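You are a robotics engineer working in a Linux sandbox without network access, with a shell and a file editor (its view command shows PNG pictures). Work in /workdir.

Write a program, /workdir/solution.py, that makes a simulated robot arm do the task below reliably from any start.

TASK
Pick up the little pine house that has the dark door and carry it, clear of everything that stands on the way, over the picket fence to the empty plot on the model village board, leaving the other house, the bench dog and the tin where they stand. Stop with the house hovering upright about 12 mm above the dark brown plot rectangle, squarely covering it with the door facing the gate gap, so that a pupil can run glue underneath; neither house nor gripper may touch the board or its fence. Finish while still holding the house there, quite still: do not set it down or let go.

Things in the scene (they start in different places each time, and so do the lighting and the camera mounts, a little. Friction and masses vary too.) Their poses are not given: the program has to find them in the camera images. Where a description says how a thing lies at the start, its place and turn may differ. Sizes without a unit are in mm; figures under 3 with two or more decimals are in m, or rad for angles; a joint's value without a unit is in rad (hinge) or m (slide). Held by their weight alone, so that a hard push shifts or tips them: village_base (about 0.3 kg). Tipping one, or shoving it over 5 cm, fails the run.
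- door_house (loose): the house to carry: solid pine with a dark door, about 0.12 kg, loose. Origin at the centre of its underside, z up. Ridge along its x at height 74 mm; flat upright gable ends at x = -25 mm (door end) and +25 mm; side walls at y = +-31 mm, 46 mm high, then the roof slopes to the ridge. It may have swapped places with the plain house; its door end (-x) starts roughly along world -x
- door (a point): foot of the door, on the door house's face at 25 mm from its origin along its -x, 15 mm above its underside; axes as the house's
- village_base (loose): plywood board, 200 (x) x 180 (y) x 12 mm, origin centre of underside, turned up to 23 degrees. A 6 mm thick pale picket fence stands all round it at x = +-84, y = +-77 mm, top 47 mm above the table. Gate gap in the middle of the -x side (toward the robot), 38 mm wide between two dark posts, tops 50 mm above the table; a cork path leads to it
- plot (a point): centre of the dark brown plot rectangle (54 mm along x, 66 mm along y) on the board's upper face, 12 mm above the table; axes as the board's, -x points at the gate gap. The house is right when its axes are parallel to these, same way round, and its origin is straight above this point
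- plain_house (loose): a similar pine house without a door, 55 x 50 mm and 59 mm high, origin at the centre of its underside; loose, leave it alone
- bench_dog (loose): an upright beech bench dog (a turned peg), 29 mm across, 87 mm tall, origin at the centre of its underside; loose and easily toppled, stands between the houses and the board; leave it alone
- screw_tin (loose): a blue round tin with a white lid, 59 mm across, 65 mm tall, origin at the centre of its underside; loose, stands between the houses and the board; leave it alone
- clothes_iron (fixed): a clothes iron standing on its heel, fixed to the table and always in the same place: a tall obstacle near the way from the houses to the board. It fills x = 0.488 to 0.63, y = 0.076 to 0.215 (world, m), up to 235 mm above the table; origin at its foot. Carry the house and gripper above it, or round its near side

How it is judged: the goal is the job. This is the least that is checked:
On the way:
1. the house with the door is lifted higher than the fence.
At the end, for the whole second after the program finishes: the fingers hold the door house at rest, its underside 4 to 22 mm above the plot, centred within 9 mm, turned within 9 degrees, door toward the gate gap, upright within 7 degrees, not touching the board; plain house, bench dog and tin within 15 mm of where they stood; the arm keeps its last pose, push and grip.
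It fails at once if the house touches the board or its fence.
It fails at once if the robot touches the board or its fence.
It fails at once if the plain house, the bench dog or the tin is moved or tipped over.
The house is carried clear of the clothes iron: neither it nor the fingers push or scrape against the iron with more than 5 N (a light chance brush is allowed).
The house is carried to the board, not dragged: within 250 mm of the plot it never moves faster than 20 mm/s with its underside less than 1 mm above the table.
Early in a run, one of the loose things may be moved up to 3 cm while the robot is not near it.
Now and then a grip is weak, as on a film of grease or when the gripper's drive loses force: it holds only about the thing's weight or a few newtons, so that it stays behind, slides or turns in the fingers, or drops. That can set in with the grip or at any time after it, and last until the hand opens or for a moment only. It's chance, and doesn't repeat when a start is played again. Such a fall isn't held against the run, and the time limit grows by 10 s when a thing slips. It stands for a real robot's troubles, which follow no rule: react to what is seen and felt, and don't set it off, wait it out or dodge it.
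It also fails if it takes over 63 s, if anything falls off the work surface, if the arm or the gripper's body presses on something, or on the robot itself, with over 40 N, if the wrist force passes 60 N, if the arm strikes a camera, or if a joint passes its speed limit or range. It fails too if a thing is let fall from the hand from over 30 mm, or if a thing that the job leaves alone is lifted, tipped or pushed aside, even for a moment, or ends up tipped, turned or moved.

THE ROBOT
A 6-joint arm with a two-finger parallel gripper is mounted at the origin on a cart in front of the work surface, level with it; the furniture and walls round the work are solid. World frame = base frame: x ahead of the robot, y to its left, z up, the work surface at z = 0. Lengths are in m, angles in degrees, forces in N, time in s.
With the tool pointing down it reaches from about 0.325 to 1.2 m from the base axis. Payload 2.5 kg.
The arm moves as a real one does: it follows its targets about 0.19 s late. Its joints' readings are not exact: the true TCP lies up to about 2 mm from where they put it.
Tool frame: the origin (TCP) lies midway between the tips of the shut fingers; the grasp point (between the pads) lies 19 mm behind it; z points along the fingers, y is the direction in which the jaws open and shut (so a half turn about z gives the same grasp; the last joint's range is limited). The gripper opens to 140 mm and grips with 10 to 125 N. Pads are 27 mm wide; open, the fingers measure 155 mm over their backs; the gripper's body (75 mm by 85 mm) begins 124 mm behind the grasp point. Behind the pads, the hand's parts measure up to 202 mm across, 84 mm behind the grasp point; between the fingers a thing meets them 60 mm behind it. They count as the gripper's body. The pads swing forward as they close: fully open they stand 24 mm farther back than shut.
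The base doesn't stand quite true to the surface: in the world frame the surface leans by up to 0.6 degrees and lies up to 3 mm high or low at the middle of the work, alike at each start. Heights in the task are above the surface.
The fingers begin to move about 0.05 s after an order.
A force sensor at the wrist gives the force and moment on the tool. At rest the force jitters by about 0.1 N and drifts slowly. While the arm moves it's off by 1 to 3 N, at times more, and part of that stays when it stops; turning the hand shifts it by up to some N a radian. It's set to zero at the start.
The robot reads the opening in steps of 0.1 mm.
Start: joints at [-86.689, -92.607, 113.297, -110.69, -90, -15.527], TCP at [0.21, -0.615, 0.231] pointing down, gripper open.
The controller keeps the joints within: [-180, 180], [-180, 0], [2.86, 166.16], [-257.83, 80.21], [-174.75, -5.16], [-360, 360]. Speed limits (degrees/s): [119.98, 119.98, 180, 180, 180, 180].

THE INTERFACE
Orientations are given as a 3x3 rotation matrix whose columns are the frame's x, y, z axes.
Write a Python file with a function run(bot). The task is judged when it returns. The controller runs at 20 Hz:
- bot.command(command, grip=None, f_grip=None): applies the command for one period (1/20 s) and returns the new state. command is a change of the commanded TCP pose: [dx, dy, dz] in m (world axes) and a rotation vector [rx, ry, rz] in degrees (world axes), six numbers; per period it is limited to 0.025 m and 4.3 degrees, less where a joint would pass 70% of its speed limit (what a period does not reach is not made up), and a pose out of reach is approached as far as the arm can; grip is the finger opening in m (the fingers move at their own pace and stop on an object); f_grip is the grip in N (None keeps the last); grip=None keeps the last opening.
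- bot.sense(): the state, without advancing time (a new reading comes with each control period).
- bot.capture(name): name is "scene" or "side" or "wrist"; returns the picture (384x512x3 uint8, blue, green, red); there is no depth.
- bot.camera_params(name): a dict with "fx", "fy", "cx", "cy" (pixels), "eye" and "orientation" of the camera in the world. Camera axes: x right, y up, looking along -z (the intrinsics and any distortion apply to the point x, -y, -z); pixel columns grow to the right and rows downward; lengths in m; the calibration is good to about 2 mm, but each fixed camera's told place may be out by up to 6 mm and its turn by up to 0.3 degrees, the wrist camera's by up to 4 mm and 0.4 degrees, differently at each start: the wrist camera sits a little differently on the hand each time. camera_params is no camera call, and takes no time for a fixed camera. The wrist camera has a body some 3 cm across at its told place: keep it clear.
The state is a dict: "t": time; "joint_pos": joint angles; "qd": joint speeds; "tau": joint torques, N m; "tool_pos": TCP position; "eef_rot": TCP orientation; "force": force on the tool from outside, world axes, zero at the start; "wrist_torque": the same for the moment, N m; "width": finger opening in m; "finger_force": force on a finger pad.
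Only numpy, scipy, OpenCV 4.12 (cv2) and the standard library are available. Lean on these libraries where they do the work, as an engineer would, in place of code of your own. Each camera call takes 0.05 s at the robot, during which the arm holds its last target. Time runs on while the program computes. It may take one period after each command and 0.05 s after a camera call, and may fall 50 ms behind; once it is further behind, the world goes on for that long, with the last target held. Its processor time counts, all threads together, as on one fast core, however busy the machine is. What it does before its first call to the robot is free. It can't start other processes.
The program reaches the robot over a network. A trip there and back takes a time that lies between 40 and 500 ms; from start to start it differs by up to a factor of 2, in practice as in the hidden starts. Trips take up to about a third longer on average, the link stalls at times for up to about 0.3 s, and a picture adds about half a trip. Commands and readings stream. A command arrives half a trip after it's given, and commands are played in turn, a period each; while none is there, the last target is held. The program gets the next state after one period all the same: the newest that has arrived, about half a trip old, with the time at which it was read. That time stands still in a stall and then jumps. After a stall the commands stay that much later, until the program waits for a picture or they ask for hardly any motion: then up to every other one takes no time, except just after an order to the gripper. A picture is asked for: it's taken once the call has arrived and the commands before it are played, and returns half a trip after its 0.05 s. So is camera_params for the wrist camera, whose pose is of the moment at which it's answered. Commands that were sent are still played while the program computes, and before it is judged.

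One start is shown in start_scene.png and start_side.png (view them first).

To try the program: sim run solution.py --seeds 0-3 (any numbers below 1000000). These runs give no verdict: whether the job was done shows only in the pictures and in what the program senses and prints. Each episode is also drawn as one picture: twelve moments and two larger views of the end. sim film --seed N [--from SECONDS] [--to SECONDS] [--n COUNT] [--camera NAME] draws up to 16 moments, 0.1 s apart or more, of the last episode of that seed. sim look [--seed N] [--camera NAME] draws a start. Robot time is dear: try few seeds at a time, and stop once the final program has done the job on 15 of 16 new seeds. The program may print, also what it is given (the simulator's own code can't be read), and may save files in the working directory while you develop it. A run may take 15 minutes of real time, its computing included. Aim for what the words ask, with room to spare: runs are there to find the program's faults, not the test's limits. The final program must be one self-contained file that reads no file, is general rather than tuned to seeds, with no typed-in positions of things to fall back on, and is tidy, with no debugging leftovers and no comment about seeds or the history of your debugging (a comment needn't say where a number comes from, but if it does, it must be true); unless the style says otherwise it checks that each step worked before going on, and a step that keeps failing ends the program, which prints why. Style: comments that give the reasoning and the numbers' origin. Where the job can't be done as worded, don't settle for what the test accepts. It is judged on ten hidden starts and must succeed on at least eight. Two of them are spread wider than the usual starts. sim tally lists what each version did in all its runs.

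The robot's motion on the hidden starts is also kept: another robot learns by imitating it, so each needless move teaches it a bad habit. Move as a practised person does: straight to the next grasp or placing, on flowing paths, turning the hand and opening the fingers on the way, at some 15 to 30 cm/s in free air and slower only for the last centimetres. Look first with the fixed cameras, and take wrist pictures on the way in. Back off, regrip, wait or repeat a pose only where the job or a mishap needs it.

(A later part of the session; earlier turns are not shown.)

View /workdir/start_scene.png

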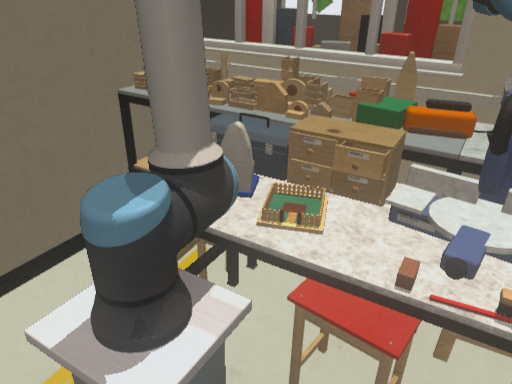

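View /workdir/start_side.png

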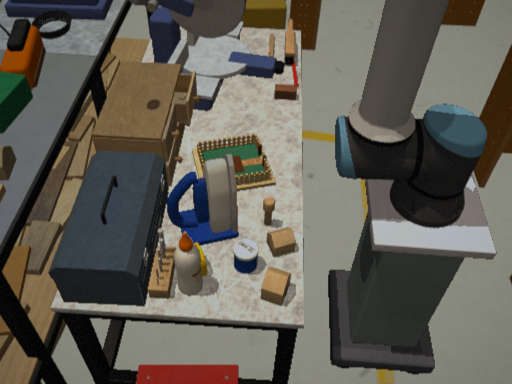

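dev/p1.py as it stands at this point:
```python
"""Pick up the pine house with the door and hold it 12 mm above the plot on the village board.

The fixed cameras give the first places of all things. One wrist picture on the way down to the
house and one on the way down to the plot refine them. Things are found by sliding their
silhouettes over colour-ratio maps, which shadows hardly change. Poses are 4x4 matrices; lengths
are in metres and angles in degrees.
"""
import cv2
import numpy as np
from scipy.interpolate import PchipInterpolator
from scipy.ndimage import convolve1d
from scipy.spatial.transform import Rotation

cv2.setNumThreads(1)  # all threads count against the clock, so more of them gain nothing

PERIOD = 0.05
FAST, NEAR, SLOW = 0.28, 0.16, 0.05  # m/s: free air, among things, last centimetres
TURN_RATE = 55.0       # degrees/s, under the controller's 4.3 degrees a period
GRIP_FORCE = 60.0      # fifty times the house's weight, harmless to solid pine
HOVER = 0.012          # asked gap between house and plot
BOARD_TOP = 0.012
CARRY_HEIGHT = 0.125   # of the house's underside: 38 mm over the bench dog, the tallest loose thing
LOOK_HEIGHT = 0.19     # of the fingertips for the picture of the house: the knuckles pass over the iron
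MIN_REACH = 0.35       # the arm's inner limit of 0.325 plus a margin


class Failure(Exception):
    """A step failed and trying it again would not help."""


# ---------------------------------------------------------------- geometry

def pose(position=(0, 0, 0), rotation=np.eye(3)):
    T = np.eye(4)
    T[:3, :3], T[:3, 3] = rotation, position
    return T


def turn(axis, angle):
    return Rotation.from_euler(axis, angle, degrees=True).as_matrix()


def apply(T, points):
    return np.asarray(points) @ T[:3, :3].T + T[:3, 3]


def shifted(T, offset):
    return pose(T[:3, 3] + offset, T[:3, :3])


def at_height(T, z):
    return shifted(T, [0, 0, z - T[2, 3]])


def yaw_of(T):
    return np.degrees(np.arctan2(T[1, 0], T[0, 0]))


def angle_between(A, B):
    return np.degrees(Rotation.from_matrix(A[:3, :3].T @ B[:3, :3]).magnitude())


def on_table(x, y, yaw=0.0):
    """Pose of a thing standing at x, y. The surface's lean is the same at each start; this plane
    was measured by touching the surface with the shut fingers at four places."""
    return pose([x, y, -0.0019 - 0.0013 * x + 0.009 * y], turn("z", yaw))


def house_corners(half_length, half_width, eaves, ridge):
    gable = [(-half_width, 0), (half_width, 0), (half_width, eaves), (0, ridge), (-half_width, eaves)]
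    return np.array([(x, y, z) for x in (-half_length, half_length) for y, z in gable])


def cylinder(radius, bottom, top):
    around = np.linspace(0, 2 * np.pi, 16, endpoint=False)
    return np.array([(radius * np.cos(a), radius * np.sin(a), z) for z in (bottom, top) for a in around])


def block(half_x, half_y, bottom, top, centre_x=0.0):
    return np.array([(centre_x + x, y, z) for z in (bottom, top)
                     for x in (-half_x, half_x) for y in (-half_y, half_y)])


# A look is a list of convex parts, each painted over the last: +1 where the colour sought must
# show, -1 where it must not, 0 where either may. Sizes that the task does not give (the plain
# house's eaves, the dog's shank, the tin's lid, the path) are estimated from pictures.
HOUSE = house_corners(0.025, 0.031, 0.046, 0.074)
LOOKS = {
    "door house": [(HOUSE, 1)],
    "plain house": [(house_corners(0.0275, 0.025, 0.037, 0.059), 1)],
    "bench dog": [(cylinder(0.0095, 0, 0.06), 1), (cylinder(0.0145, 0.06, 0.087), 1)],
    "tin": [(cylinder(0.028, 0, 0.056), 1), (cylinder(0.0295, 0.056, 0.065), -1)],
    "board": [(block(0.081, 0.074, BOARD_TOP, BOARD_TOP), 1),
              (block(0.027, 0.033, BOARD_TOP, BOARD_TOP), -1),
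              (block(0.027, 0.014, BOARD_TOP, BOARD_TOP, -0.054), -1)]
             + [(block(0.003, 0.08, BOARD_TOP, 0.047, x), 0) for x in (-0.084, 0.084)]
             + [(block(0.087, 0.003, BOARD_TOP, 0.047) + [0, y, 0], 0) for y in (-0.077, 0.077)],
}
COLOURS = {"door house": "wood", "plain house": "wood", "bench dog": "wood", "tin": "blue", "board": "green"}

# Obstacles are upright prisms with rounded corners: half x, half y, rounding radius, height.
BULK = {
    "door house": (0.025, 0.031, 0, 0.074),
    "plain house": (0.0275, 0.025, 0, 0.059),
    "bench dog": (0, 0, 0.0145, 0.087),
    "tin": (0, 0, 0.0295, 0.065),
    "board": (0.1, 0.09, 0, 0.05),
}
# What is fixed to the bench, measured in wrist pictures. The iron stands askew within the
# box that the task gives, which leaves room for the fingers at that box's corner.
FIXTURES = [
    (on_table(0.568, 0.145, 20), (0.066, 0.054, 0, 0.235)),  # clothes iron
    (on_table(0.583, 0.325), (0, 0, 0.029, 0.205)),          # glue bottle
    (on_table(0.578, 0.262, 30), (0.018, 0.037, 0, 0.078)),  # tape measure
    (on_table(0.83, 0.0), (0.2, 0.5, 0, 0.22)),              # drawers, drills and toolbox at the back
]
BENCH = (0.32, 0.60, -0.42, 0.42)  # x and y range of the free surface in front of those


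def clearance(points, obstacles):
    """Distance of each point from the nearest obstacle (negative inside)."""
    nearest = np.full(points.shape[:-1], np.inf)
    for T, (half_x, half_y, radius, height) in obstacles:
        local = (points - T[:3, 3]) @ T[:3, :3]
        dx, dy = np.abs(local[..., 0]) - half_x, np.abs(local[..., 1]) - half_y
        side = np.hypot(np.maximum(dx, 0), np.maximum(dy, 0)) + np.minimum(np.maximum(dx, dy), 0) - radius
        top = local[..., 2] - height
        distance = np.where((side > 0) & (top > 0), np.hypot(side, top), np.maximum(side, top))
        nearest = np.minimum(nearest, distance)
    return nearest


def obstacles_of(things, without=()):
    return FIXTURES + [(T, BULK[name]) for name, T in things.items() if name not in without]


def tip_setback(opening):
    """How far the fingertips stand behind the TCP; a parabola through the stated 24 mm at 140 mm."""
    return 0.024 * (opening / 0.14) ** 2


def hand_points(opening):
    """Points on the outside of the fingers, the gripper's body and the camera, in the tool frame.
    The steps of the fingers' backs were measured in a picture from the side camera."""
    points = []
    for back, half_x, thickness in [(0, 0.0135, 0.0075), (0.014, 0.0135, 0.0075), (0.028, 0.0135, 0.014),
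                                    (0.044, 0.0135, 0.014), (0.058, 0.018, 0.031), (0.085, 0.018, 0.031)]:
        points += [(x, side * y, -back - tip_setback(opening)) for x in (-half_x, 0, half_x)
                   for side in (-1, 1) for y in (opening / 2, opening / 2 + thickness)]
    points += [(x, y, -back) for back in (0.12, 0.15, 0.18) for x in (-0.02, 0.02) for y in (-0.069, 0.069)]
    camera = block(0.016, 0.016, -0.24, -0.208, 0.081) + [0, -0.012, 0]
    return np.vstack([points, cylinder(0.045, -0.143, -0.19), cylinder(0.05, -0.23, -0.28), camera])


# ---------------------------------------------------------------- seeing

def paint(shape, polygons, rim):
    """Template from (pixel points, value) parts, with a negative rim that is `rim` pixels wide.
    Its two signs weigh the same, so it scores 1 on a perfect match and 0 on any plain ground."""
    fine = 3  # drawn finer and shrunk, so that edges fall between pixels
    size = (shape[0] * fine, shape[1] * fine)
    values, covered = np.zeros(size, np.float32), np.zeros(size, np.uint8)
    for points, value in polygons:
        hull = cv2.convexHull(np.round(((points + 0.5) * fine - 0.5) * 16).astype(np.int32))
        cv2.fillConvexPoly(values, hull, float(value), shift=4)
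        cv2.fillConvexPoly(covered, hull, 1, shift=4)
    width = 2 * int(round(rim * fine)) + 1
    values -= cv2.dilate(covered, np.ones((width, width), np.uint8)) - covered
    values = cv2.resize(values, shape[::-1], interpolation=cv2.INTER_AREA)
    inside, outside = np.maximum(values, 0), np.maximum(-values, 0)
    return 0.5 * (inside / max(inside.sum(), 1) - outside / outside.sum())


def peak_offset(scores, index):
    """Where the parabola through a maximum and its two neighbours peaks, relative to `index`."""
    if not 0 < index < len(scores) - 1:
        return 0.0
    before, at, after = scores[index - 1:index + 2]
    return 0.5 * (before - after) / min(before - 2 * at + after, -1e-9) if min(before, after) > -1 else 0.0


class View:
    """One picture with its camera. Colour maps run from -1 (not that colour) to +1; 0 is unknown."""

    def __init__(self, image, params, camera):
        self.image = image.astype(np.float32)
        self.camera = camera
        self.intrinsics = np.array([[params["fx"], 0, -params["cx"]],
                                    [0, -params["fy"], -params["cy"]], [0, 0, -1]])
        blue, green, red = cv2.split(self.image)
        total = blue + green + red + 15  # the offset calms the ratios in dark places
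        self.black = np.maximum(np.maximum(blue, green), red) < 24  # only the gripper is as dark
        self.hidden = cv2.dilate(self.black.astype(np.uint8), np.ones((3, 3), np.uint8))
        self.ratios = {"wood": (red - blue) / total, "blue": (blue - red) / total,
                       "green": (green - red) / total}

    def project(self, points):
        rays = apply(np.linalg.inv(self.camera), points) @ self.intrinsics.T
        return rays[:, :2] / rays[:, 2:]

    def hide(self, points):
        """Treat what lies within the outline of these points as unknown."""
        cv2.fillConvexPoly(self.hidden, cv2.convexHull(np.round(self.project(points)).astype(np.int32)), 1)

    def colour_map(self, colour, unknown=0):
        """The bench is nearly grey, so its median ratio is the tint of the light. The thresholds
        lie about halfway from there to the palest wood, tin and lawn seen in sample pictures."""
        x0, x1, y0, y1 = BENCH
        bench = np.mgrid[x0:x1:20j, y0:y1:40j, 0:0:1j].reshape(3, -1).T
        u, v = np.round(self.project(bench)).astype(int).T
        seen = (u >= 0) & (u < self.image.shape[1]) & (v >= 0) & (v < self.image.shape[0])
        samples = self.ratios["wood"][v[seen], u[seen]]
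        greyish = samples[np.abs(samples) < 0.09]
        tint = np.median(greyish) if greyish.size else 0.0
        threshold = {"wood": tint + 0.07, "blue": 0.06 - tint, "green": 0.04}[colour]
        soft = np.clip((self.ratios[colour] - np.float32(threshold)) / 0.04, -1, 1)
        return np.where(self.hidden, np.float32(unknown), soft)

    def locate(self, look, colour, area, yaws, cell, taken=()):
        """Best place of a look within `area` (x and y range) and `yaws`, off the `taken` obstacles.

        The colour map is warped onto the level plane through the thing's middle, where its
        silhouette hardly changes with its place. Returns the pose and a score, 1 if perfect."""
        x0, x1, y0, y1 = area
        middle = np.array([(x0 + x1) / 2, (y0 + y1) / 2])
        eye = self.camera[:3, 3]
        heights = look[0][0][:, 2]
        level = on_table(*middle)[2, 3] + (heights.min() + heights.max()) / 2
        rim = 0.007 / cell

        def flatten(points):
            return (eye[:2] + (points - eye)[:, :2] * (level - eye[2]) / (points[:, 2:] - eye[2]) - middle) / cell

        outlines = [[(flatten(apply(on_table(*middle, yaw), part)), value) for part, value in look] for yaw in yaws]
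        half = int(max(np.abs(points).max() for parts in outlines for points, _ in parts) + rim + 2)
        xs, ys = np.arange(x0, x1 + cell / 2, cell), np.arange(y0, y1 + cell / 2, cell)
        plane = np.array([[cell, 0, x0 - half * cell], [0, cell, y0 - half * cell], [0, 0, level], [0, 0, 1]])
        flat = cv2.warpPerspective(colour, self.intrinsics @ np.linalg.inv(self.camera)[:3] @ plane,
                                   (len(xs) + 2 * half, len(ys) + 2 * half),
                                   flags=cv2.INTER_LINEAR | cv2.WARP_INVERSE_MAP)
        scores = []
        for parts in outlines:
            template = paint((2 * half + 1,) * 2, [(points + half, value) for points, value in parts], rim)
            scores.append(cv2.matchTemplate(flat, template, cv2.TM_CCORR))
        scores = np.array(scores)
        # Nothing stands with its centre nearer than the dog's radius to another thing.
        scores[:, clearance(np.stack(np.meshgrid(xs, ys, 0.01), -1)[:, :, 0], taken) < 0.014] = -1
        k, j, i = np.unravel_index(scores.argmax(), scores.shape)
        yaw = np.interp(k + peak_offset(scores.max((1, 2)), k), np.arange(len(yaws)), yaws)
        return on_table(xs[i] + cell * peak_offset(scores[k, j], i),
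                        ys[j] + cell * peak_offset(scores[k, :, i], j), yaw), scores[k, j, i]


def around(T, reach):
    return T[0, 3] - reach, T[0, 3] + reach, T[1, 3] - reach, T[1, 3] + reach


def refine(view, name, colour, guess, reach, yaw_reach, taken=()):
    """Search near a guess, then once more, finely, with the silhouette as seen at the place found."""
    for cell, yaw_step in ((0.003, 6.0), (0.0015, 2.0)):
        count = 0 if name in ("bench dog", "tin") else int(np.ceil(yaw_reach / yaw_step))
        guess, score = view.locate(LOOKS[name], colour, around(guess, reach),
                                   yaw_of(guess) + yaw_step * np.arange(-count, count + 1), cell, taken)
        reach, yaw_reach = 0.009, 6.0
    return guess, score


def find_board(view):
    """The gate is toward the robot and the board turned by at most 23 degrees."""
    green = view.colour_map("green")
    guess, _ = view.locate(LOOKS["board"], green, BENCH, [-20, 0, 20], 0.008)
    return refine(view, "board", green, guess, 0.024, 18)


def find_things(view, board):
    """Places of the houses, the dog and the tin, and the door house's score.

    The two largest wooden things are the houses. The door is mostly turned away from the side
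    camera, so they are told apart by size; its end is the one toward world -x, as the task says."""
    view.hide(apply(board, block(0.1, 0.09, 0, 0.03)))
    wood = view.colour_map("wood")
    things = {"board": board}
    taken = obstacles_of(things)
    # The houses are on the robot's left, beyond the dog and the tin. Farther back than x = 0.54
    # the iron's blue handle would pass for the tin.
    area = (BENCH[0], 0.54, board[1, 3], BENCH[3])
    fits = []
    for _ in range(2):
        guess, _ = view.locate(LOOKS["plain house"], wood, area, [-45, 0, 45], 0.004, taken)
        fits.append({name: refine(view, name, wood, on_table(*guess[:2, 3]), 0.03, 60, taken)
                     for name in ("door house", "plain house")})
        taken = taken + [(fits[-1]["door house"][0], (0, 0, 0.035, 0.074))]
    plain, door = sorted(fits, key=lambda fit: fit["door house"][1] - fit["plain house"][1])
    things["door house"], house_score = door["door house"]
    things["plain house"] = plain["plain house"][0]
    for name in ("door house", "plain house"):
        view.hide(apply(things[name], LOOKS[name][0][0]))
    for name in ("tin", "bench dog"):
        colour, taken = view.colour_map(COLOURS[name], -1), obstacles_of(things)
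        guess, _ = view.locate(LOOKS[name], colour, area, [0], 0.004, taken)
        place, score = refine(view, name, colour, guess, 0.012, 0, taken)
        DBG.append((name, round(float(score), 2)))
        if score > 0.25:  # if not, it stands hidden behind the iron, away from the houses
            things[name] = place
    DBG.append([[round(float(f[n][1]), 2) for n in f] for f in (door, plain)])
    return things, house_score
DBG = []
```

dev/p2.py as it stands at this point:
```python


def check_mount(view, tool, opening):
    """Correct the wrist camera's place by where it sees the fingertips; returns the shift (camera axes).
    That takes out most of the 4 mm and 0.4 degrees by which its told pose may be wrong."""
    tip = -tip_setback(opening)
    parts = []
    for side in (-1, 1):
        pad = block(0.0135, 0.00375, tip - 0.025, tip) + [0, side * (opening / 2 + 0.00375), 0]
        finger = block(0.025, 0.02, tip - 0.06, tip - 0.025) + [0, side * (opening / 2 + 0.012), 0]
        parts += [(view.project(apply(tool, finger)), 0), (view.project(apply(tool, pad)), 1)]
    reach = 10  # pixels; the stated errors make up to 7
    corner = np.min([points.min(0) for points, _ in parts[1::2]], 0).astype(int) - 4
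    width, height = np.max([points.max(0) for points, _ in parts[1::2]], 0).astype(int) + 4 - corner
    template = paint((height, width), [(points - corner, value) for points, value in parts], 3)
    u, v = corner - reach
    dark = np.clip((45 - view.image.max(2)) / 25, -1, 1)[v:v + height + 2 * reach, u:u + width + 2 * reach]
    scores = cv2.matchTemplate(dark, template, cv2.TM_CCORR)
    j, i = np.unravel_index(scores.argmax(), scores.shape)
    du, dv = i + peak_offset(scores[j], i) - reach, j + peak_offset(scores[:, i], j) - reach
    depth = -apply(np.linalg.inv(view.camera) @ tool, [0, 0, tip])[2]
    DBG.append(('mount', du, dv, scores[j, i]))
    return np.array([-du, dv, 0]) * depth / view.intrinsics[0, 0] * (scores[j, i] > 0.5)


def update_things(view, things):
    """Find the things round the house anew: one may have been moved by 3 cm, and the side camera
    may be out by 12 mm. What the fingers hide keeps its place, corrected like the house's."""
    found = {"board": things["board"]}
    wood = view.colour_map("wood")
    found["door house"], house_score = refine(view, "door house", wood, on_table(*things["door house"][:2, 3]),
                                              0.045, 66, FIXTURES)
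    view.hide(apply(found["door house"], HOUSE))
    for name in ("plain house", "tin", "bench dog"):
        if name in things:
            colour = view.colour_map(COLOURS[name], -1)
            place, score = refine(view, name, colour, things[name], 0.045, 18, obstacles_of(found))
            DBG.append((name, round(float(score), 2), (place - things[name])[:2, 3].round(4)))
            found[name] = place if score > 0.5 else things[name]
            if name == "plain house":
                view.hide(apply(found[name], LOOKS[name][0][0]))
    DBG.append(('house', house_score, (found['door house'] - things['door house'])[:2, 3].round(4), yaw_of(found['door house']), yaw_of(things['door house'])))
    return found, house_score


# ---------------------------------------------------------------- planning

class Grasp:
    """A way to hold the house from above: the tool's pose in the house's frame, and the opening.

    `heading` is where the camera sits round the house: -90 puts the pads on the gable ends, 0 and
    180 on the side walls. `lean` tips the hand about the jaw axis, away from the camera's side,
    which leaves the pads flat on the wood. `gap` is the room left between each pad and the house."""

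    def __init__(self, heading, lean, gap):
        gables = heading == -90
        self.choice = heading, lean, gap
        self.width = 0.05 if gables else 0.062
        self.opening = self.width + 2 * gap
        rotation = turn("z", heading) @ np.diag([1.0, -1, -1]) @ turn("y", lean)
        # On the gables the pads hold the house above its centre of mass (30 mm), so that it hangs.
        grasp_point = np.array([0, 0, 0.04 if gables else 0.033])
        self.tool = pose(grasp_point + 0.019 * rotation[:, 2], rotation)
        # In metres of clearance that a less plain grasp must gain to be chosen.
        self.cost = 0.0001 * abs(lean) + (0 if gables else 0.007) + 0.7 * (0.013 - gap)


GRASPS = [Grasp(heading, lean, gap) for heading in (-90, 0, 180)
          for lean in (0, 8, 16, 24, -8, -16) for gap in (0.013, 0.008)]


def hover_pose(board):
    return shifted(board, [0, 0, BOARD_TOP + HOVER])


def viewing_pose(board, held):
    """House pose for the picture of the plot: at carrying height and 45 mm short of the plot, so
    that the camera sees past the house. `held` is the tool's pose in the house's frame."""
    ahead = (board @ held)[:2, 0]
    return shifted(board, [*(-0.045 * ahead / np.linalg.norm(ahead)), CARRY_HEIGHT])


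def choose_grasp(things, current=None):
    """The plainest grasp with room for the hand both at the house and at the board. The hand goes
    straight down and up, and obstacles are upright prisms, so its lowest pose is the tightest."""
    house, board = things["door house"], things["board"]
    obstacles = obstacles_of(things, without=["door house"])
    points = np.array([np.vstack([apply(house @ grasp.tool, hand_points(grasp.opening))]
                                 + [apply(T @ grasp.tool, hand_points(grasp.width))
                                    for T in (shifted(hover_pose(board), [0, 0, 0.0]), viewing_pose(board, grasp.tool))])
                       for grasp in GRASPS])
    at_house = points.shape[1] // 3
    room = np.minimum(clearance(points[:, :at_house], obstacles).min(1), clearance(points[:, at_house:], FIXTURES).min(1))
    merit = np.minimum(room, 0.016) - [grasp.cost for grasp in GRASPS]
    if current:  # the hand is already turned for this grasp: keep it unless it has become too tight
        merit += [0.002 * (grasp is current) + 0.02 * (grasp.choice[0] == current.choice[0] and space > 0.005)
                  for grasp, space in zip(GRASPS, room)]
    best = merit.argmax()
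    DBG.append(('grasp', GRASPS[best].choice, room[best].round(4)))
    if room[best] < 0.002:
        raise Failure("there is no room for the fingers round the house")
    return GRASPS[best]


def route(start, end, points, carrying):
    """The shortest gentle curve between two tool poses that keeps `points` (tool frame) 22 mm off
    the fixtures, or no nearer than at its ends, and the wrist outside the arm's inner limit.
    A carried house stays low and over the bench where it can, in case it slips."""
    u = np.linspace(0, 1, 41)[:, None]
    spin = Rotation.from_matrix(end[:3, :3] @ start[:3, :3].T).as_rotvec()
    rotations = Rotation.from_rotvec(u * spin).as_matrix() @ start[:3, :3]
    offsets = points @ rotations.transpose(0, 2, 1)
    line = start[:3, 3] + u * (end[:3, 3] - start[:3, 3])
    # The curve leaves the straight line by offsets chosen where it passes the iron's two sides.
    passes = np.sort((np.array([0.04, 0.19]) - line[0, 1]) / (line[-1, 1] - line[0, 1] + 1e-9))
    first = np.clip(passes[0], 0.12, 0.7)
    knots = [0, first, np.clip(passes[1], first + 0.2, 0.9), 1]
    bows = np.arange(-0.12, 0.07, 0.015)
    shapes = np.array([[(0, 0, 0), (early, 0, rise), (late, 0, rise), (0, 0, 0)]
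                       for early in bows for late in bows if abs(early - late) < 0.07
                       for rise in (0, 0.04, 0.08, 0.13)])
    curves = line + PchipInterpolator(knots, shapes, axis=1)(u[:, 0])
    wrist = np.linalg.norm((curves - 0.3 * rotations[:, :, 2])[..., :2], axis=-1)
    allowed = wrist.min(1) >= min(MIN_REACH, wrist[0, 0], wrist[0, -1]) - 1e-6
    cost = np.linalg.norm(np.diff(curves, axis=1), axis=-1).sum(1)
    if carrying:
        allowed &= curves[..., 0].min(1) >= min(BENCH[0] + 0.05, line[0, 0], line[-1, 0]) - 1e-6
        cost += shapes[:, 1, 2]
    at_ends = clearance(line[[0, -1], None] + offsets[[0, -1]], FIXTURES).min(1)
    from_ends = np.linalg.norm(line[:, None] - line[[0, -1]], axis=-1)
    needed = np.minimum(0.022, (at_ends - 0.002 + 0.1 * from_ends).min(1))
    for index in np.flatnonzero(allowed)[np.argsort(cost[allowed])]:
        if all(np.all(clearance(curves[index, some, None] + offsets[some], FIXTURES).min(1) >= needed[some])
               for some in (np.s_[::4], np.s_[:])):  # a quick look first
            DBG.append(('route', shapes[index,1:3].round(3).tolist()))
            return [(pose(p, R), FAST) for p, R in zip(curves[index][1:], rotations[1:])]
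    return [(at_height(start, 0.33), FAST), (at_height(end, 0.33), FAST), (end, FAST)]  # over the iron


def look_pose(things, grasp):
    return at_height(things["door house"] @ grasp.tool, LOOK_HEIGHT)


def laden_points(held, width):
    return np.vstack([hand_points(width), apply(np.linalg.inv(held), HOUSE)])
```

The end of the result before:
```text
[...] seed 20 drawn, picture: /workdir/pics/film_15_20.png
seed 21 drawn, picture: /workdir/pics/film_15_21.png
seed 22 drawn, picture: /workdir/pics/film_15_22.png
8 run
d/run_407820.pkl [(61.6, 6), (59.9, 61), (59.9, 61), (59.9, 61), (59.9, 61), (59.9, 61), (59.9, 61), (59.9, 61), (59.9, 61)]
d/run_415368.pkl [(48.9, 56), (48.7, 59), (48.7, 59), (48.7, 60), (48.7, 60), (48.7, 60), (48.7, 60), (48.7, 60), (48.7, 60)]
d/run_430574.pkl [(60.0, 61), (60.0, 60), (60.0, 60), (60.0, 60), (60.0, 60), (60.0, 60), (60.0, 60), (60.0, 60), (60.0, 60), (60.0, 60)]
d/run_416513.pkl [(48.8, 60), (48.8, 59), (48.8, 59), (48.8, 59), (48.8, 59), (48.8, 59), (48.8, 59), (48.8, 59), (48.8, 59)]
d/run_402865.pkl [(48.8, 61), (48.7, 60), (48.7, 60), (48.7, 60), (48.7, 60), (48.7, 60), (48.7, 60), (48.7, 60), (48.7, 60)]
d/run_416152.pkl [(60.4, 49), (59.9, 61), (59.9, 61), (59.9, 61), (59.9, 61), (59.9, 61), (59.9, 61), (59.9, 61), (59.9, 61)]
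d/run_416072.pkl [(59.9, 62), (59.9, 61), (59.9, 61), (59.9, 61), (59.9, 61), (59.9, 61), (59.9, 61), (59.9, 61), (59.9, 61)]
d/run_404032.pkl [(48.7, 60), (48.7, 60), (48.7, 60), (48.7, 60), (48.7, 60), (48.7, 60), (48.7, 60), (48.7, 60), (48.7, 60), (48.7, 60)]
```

```bash
cd /workdir; cat > dev/m.py <<'E'
import pickle,glob,os,cv2,numpy as np,sys
rows=[]
for f in sorted(glob.glob('d/run_*')):
    D=pickle.load(open(f,'rb')); W=[p[1] for p in D['pics'] if p[0]=='wrist']
    r=np.vstack([W[k][60:300,160:400] for k in range(4)]+[cv2.resize(D['pics'][-1][1][130:250,270:390],None,fx=2,fy=2),cv2.resize(D['pics'][-2][1][90:210,170:290],None,fx=2,fy=2)]).copy(); cv2.putText(r,f[6:12],(0,15),0,.5,(0,0,255)); rows.append(r)
    print(f,W[0][225,215],W[0][212,222],W[0][215,330])
cv2.imwrite('d/a.png',np.hstack(rows))
E
python3 dev/m.py
```

View /workdir/d/a.png

```text
d/run_402865.pkl [26 28 29] [12 12 12] [43 46 48]
d/run_404032.pkl [7 6 7] [ 6  7 10] [5 5 6]
d/run_407820.pkl [151 171 182] [217 233 240] [13 14 15]
d/run_415368.pkl [19 21 25] [203 220 231] [43 51 58]
d/run_416072.pkl [ 9 10  9] [13 14 15] [5 5 6]
d/run_416152.pkl [43 52 59] [113 120 122] [28 29 30]
d/run_416513.pkl [50 54 59] [50 56 62] [60 64 68]
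d/run_430574.pkl [21 25 46] [ 47  62 235] [44 60 74]
```

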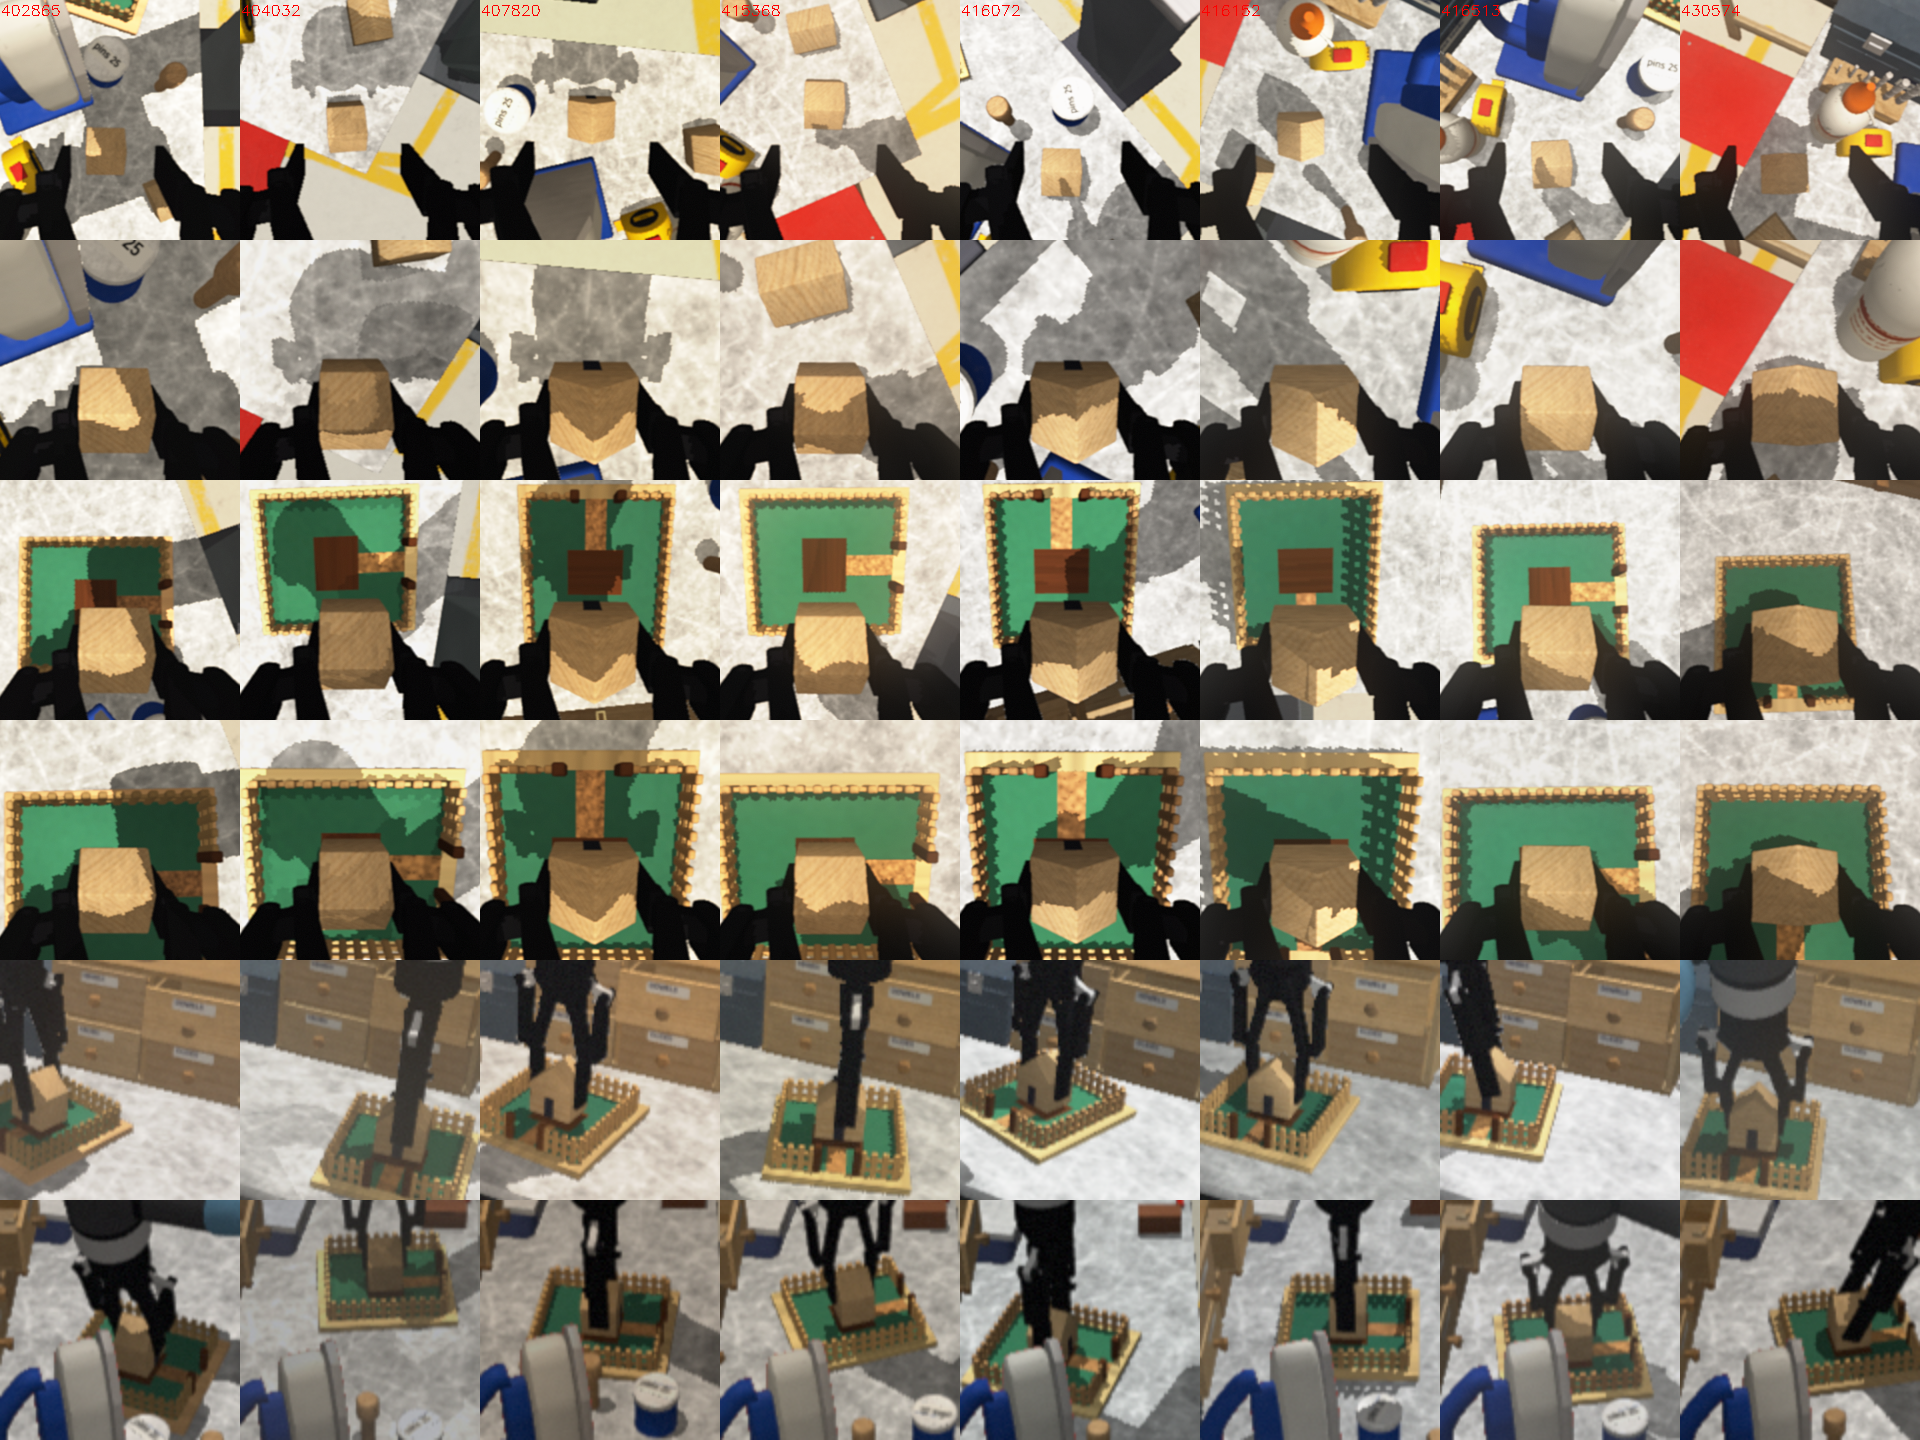

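```bash
cd /workdir; python3 - <<'E'
s=open('dev/p1.py').read()
a=s.index("        self.black ="); b=s.index("    def project")
s=s[:a]+'''        self.hidden = np.zeros(image.shape[:2], np.uint8)
        self.ratios = {"wood": (red - blue) / total, "blue": (blue - red) / total,
                       "green": (green - red) / total}
        # Green lies about 0.58 of the way from blue to red in pine, and about 0.3 in the brown plot.
        self.not_brown = ((green - blue) - 0.42 * (red - blue)) / total

'''+s[b:]
s=s.replace('''        return np.where(self.hidden''','''        if colour == "wood":
            soft = np.minimum(soft, np.clip(self.not_brown / 0.008, -1, 1))
        return np.where(self.hidden''')
s=s.replace('''# ---------------------------------------------------------------- seeing
''','''def finger_parts(opening):
    """The two pads and the links behind them as convex parts in the tool frame."""
    tip, pads, links = -tip_setback(opening), [], []
    for side in (-1, 1):
        pads.append(block(0.0135, 0.00375, tip - 0.03, tip) + [0, side * (opening / 2 + 0.00375), 0])
        links.append(block(0.0135, 0.007, tip - 0.06, tip - 0.028) + [0, side * (opening / 2 + 0.007), 0])
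        links.append(np.vstack([block(0.02, 0.017, tip - 0.06, tip - 0.056) + [0, side * (opening / 2 + 0.016), 0],
                                block(0.02, 0.031, -0.15, -0.14) + [0, side * 0.041, 0]]))
    return pads, links


# ---------------------------------------------------------------- seeing
''')
open('dev/p1.py','w').write(s)
s=open('dev/p2.py').read()
a=s.index("    tip = -tip_setback(opening)\n    parts"); b=s.index("def update_things")
s=s[:a]+'''    pads, links = ([view.project(apply(tool, part)) for part in parts] for parts in finger_parts(opening))
    reach = 10  # pixels; the stated errors make up to 7
    corner = np.vstack(pads).min(0).astype(int) - 4
    width, height = np.vstack(pads).max(0).astype(int) + 4 - corner
    template = paint((height, width), [(points - corner, 0) for points in links]
                     + [(points - corner, 1) for points in pads], 3)
    u, v = corner - reach
    # Glare on the lens can turn the black fingers grey, so darkness counts from the local minimum.
    bright = view.image.max(2)
    floor = cv2.blur(cv2.erode(bright, np.ones((31, 31), np.uint8)), (15, 15))
    dark = np.clip(1 - (bright - floor - 15) / 35, -1, 1)[v:v + height + 2 * reach, u:u + width + 2 * reach]
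    scores = cv2.matchTemplate(dark, template, cv2.TM_CCORR)
    j, i = np.unravel_index(scores.argmax(), scores.shape)
    du, dv = i + peak_offset(scores[j], i) - reach, j + peak_offset(scores[:, i], j) - reach
    depth = -apply(np.linalg.inv(view.camera) @ tool, [0, 0, -tip_setback(opening)])[2]
    DBG.append(('mount', du, dv, scores[j, i]))
    return np.array([-du, dv, 0]) * depth / view.intrinsics[0, 0] * (scores[j, i] > 0.5)


def sag_in_hand(view, house, grasp, board):
    """How far the house has sunk and turned in the fingers, against the pose it should have.

    Flat pads let it only slide and turn about the jaw axis. Each such pose is scored by the wood
    its silhouette covers less the other things it covers; the board's pale parts count as unknown."""
    for part in PALE_BOARD_PARTS:
        view.hide(apply(board, part))
    outline = view.project(apply(house, HOUSE))
    u0, v0 = np.maximum(outline.min(0).astype(int) - [10, 45], 0)
    u1, v1 = outline.max(0).astype(int) + [10, 25]
    wood = cv2.resize(view.colour_map("wood")[v0:v1, u0:u1], None, fx=2, fy=2)
    tool = house @ grasp.tool
    pivot = apply(tool, [0, 0, -0.019])
    ahead = np.cross(tool[:3, 1], [0, 0, -1])
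    corners = apply(house, HOUSE) - pivot

    def score(sag, tilt, aside):
        turned = Rotation.from_rotvec(tilt * tool[:3, 1], degrees=True).apply(corners)
        points = view.project(turned + pivot + aside * ahead - [0, 0, sag])
        hull = cv2.convexHull(np.round(((points - [u0, v0] + 0.5) * 2 - 0.5) * 16).astype(np.int32))
        return np.vdot(wood, cv2.fillConvexPoly(np.zeros_like(wood), hull, 1.0, shift=4)) / 4

    asides = np.arange(-.004,.0041,.0005)
    null = [score(0, 0, aside) for aside in asides]
    best = max((score(sag, tilt, 0), sag, tilt) for sag in np.arange(0, 0.05, 0.003) for tilt in range(-30, 31, 3))
    return max(null), asides[np.argmax(null)], score(0,0,0), best


'''+s[b:]
open('dev/p2.py','w').write(s)
s=open('dev/p1.py').read()
s=s.replace('''COLOURS =''','''PALE_BOARD_PARTS = ([block(0.03, 0.017, BOARD_TOP, BOARD_TOP, -0.055)]
                    + [block(0.012, 0.092, 0, 0.05, x) for x in (-0.09, 0.09)]
                    + [block(0.102, 0.01, 0, 0.05) + [0, y, 0] for y in (-0.082, 0.082)])
COLOURS =''')
open('dev/p1.py','w').write(s)
E
cat > dev/t3.py <<'E'
import sys,pickle,time,glob
exec(open('dev/p1.py').read()+open('dev/p2.py').read())
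np.set_printoptions(precision=1,suppress=True)
out=[]
for f in sorted(glob.glob('d/run_*')):
    D=pickle.load(open(f,'rb')); W=[p for p in D['pics'] if p[0]=='wrist']; P=D['P']['wrist']; e=D['end']
    T=lambda s:pose(s['tool_pos'],s['eef_rot'])
    mount=np.linalg.inv(T(e))@pose(P['eye'],P['orientation'])
    g=[x for x in GRASPS if x.choice==[d for d in D['dbg'] if d[0]=='grasp'][-1][1]][0]
    board=np.array([d for d in D['dbg'] if d[0]=='goal'][0][1])
    DBG.clear(); sh=check_mount(View(W[0][1],P,T(W[0][2])@mount),T(W[0][2]),W[0][2]['width']); mount=mount@pose(sh)
    print(f,g.choice,np.array(DBG[0][1:]),DBG[0][3])
    def V(k):
        v=View(W[k][1],P,T(W[k][2])@mount)
        for part in sum(finger_parts(W[k][2]['width']),[]): v.hide(apply(T(W[k][2]),part))
        return v
    col=[cv2.cvtColor(np.uint8(127+127*V(0).colour_map('wood')),8)[60:300,160:400]]
    B=[]
    for k in (2,3):
        v=V(k); h=T(W[k][2])@np.linalg.inv(g.tool); v.hide(apply(h,HOUSE*1.05)); b,sc=refine(v,'board',v.colour_map('green'),board,.03,12); B.append(b); print('  board',sc)
    print('  board diff',(B[1]-B[0])[:2,3]*1e3,round(yaw_of(B[1])-yaw_of(B[0]),1))
    for k in (1,2,3):
        v=V(k); h=T(W[k][2])@np.linalg.inv(g.tool); t=time.process_time(); r=sag_in_hand(v,h,g,B[0])
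        print('  ',round(r[0]),'aside',round(r[1]*1e3,1),round(r[2]),'best',round(r[3][0]),round(r[3][1]*1e3),r[3][2],round(time.process_time()-t,3))
        im=cv2.cvtColor(np.uint8(127+127*v.colour_map('wood')),8); cv2.polylines(im,[cv2.convexHull(v.project(apply(h,HOUSE)).round().astype(np.int32))],True,(0,0,255)); col.append(im[60:300,160:400])
    out.append(np.vstack(col))
cv2.imwrite('d/a.png',np.hstack(out))
E
python3 dev/t3.py
```

View /workdir/d/a.png

```text
d/run_402865.pkl (-90, 16, 0.008) [1.6 2.7 0.9] 0.9092618
  board 0.60598165
  board 0.44229206
  board diff [ 0.1 -0.5] -1.0
   5120 aside -0.5 5086 best 5086 0 -3 0.02
   3293 aside 0.0 3293 best 3300 3 -18 0.019
   4880 aside -0.5 4842 best 4842 0 0 0.019
d/run_404032.pkl (-90, 0, 0.013) [1.7 0.2 0.9] 0.8749668
  board 0.8270335
  board 0.45874867
  board diff [-0.4  1.6] 0.1
   5207 aside -3.5 4949 best 5256 0 -6 0.02
   3413 aside -3.5 3196 best 3484 0 -6 0.02
   5095 aside -3.5 4804 best 5045 0 -6 0.02
d/run_407820.pkl (180, 0, 0.013) [-0.  -2.6  0.8] 0.81362736
  board 0.7467143
  board 0.4578825
  board diff [-0.2 -1. ] -0.9
   6579 aside -1.0 6522 best 6522 0 0 0.021
   4052 aside -1.0 3991 best 3991 0 0 0.021
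   6510 aside -1.0 6476 best 6476 0 0 0.021
d/run_415368.pkl (-90, 0, 0.013) [-3.   0.9  0.9] 0.90360576
  board 0.8170922
  board 0.44526938
  board diff [-0.4  0.4] -0.4
   5235 aside -4.0 4608 best 5165 0 -24 0.02
   3554 aside -4.0 2927 best 3438 0 -9 0.02
   5255 aside -4.0 4813 best 5042 0 -9 0.019
d/run_416072.pkl (180, 0, 0.008) [ 1.5 -2.2  0.9] 0.856881
  board 0.75354016
  board 0.45640787
  board diff [ 0.2 -0.8] -0.9
   6401 aside -0.5 6373 best 6373 0 0 0.021
   4214 aside -3.5 3959 best 3959 0 0 0.021
   6359 aside -0.5 6353 best 6353 0 0 0.021
d/run_416152.pkl (0, 0, 0.013) [ 1.1 -1.3  0.9] 0.90537834
  board 0.7479203
  board 0.43352494
  board diff [-0.3  0.3] -0.1
   6589 aside -2.0 6310 best 6356 0 -3 0.02
   3495 aside -2.0 3259 best 3264 0 -3 0.02
   4942 aside -1.0 4922 best 4999 0 6 0.02
d/run_416513.pkl (-90, 16, 0.013) [ 3.1 -1.   0.9] 0.8981666
  board 0.66675925
  board 0.42438802
  board diff [-0.1  0.8] -0.6
   4896 aside -2.0 4650 best 4791 15 -24 0.019
   3675 aside -1.5 3555 best 3626 3 -18 0.019
   4681 aside -2.0 4424 best 4536 3 -18 0.02
d/run_430574.pkl (0, 24, 0.013) [1.6 0.9 0.9] 0.8666767
  board 0.42584112
  board 0.44824207
  board diff [-0.2  1.2] -0.7
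   5680 aside 0.0 5680 best 5699 3 0 0.02
   4732 aside 0.0 4732 best 4732 0 0 0.021
   5376 aside 0.0 5376 best 5376 0 0 0.021
```

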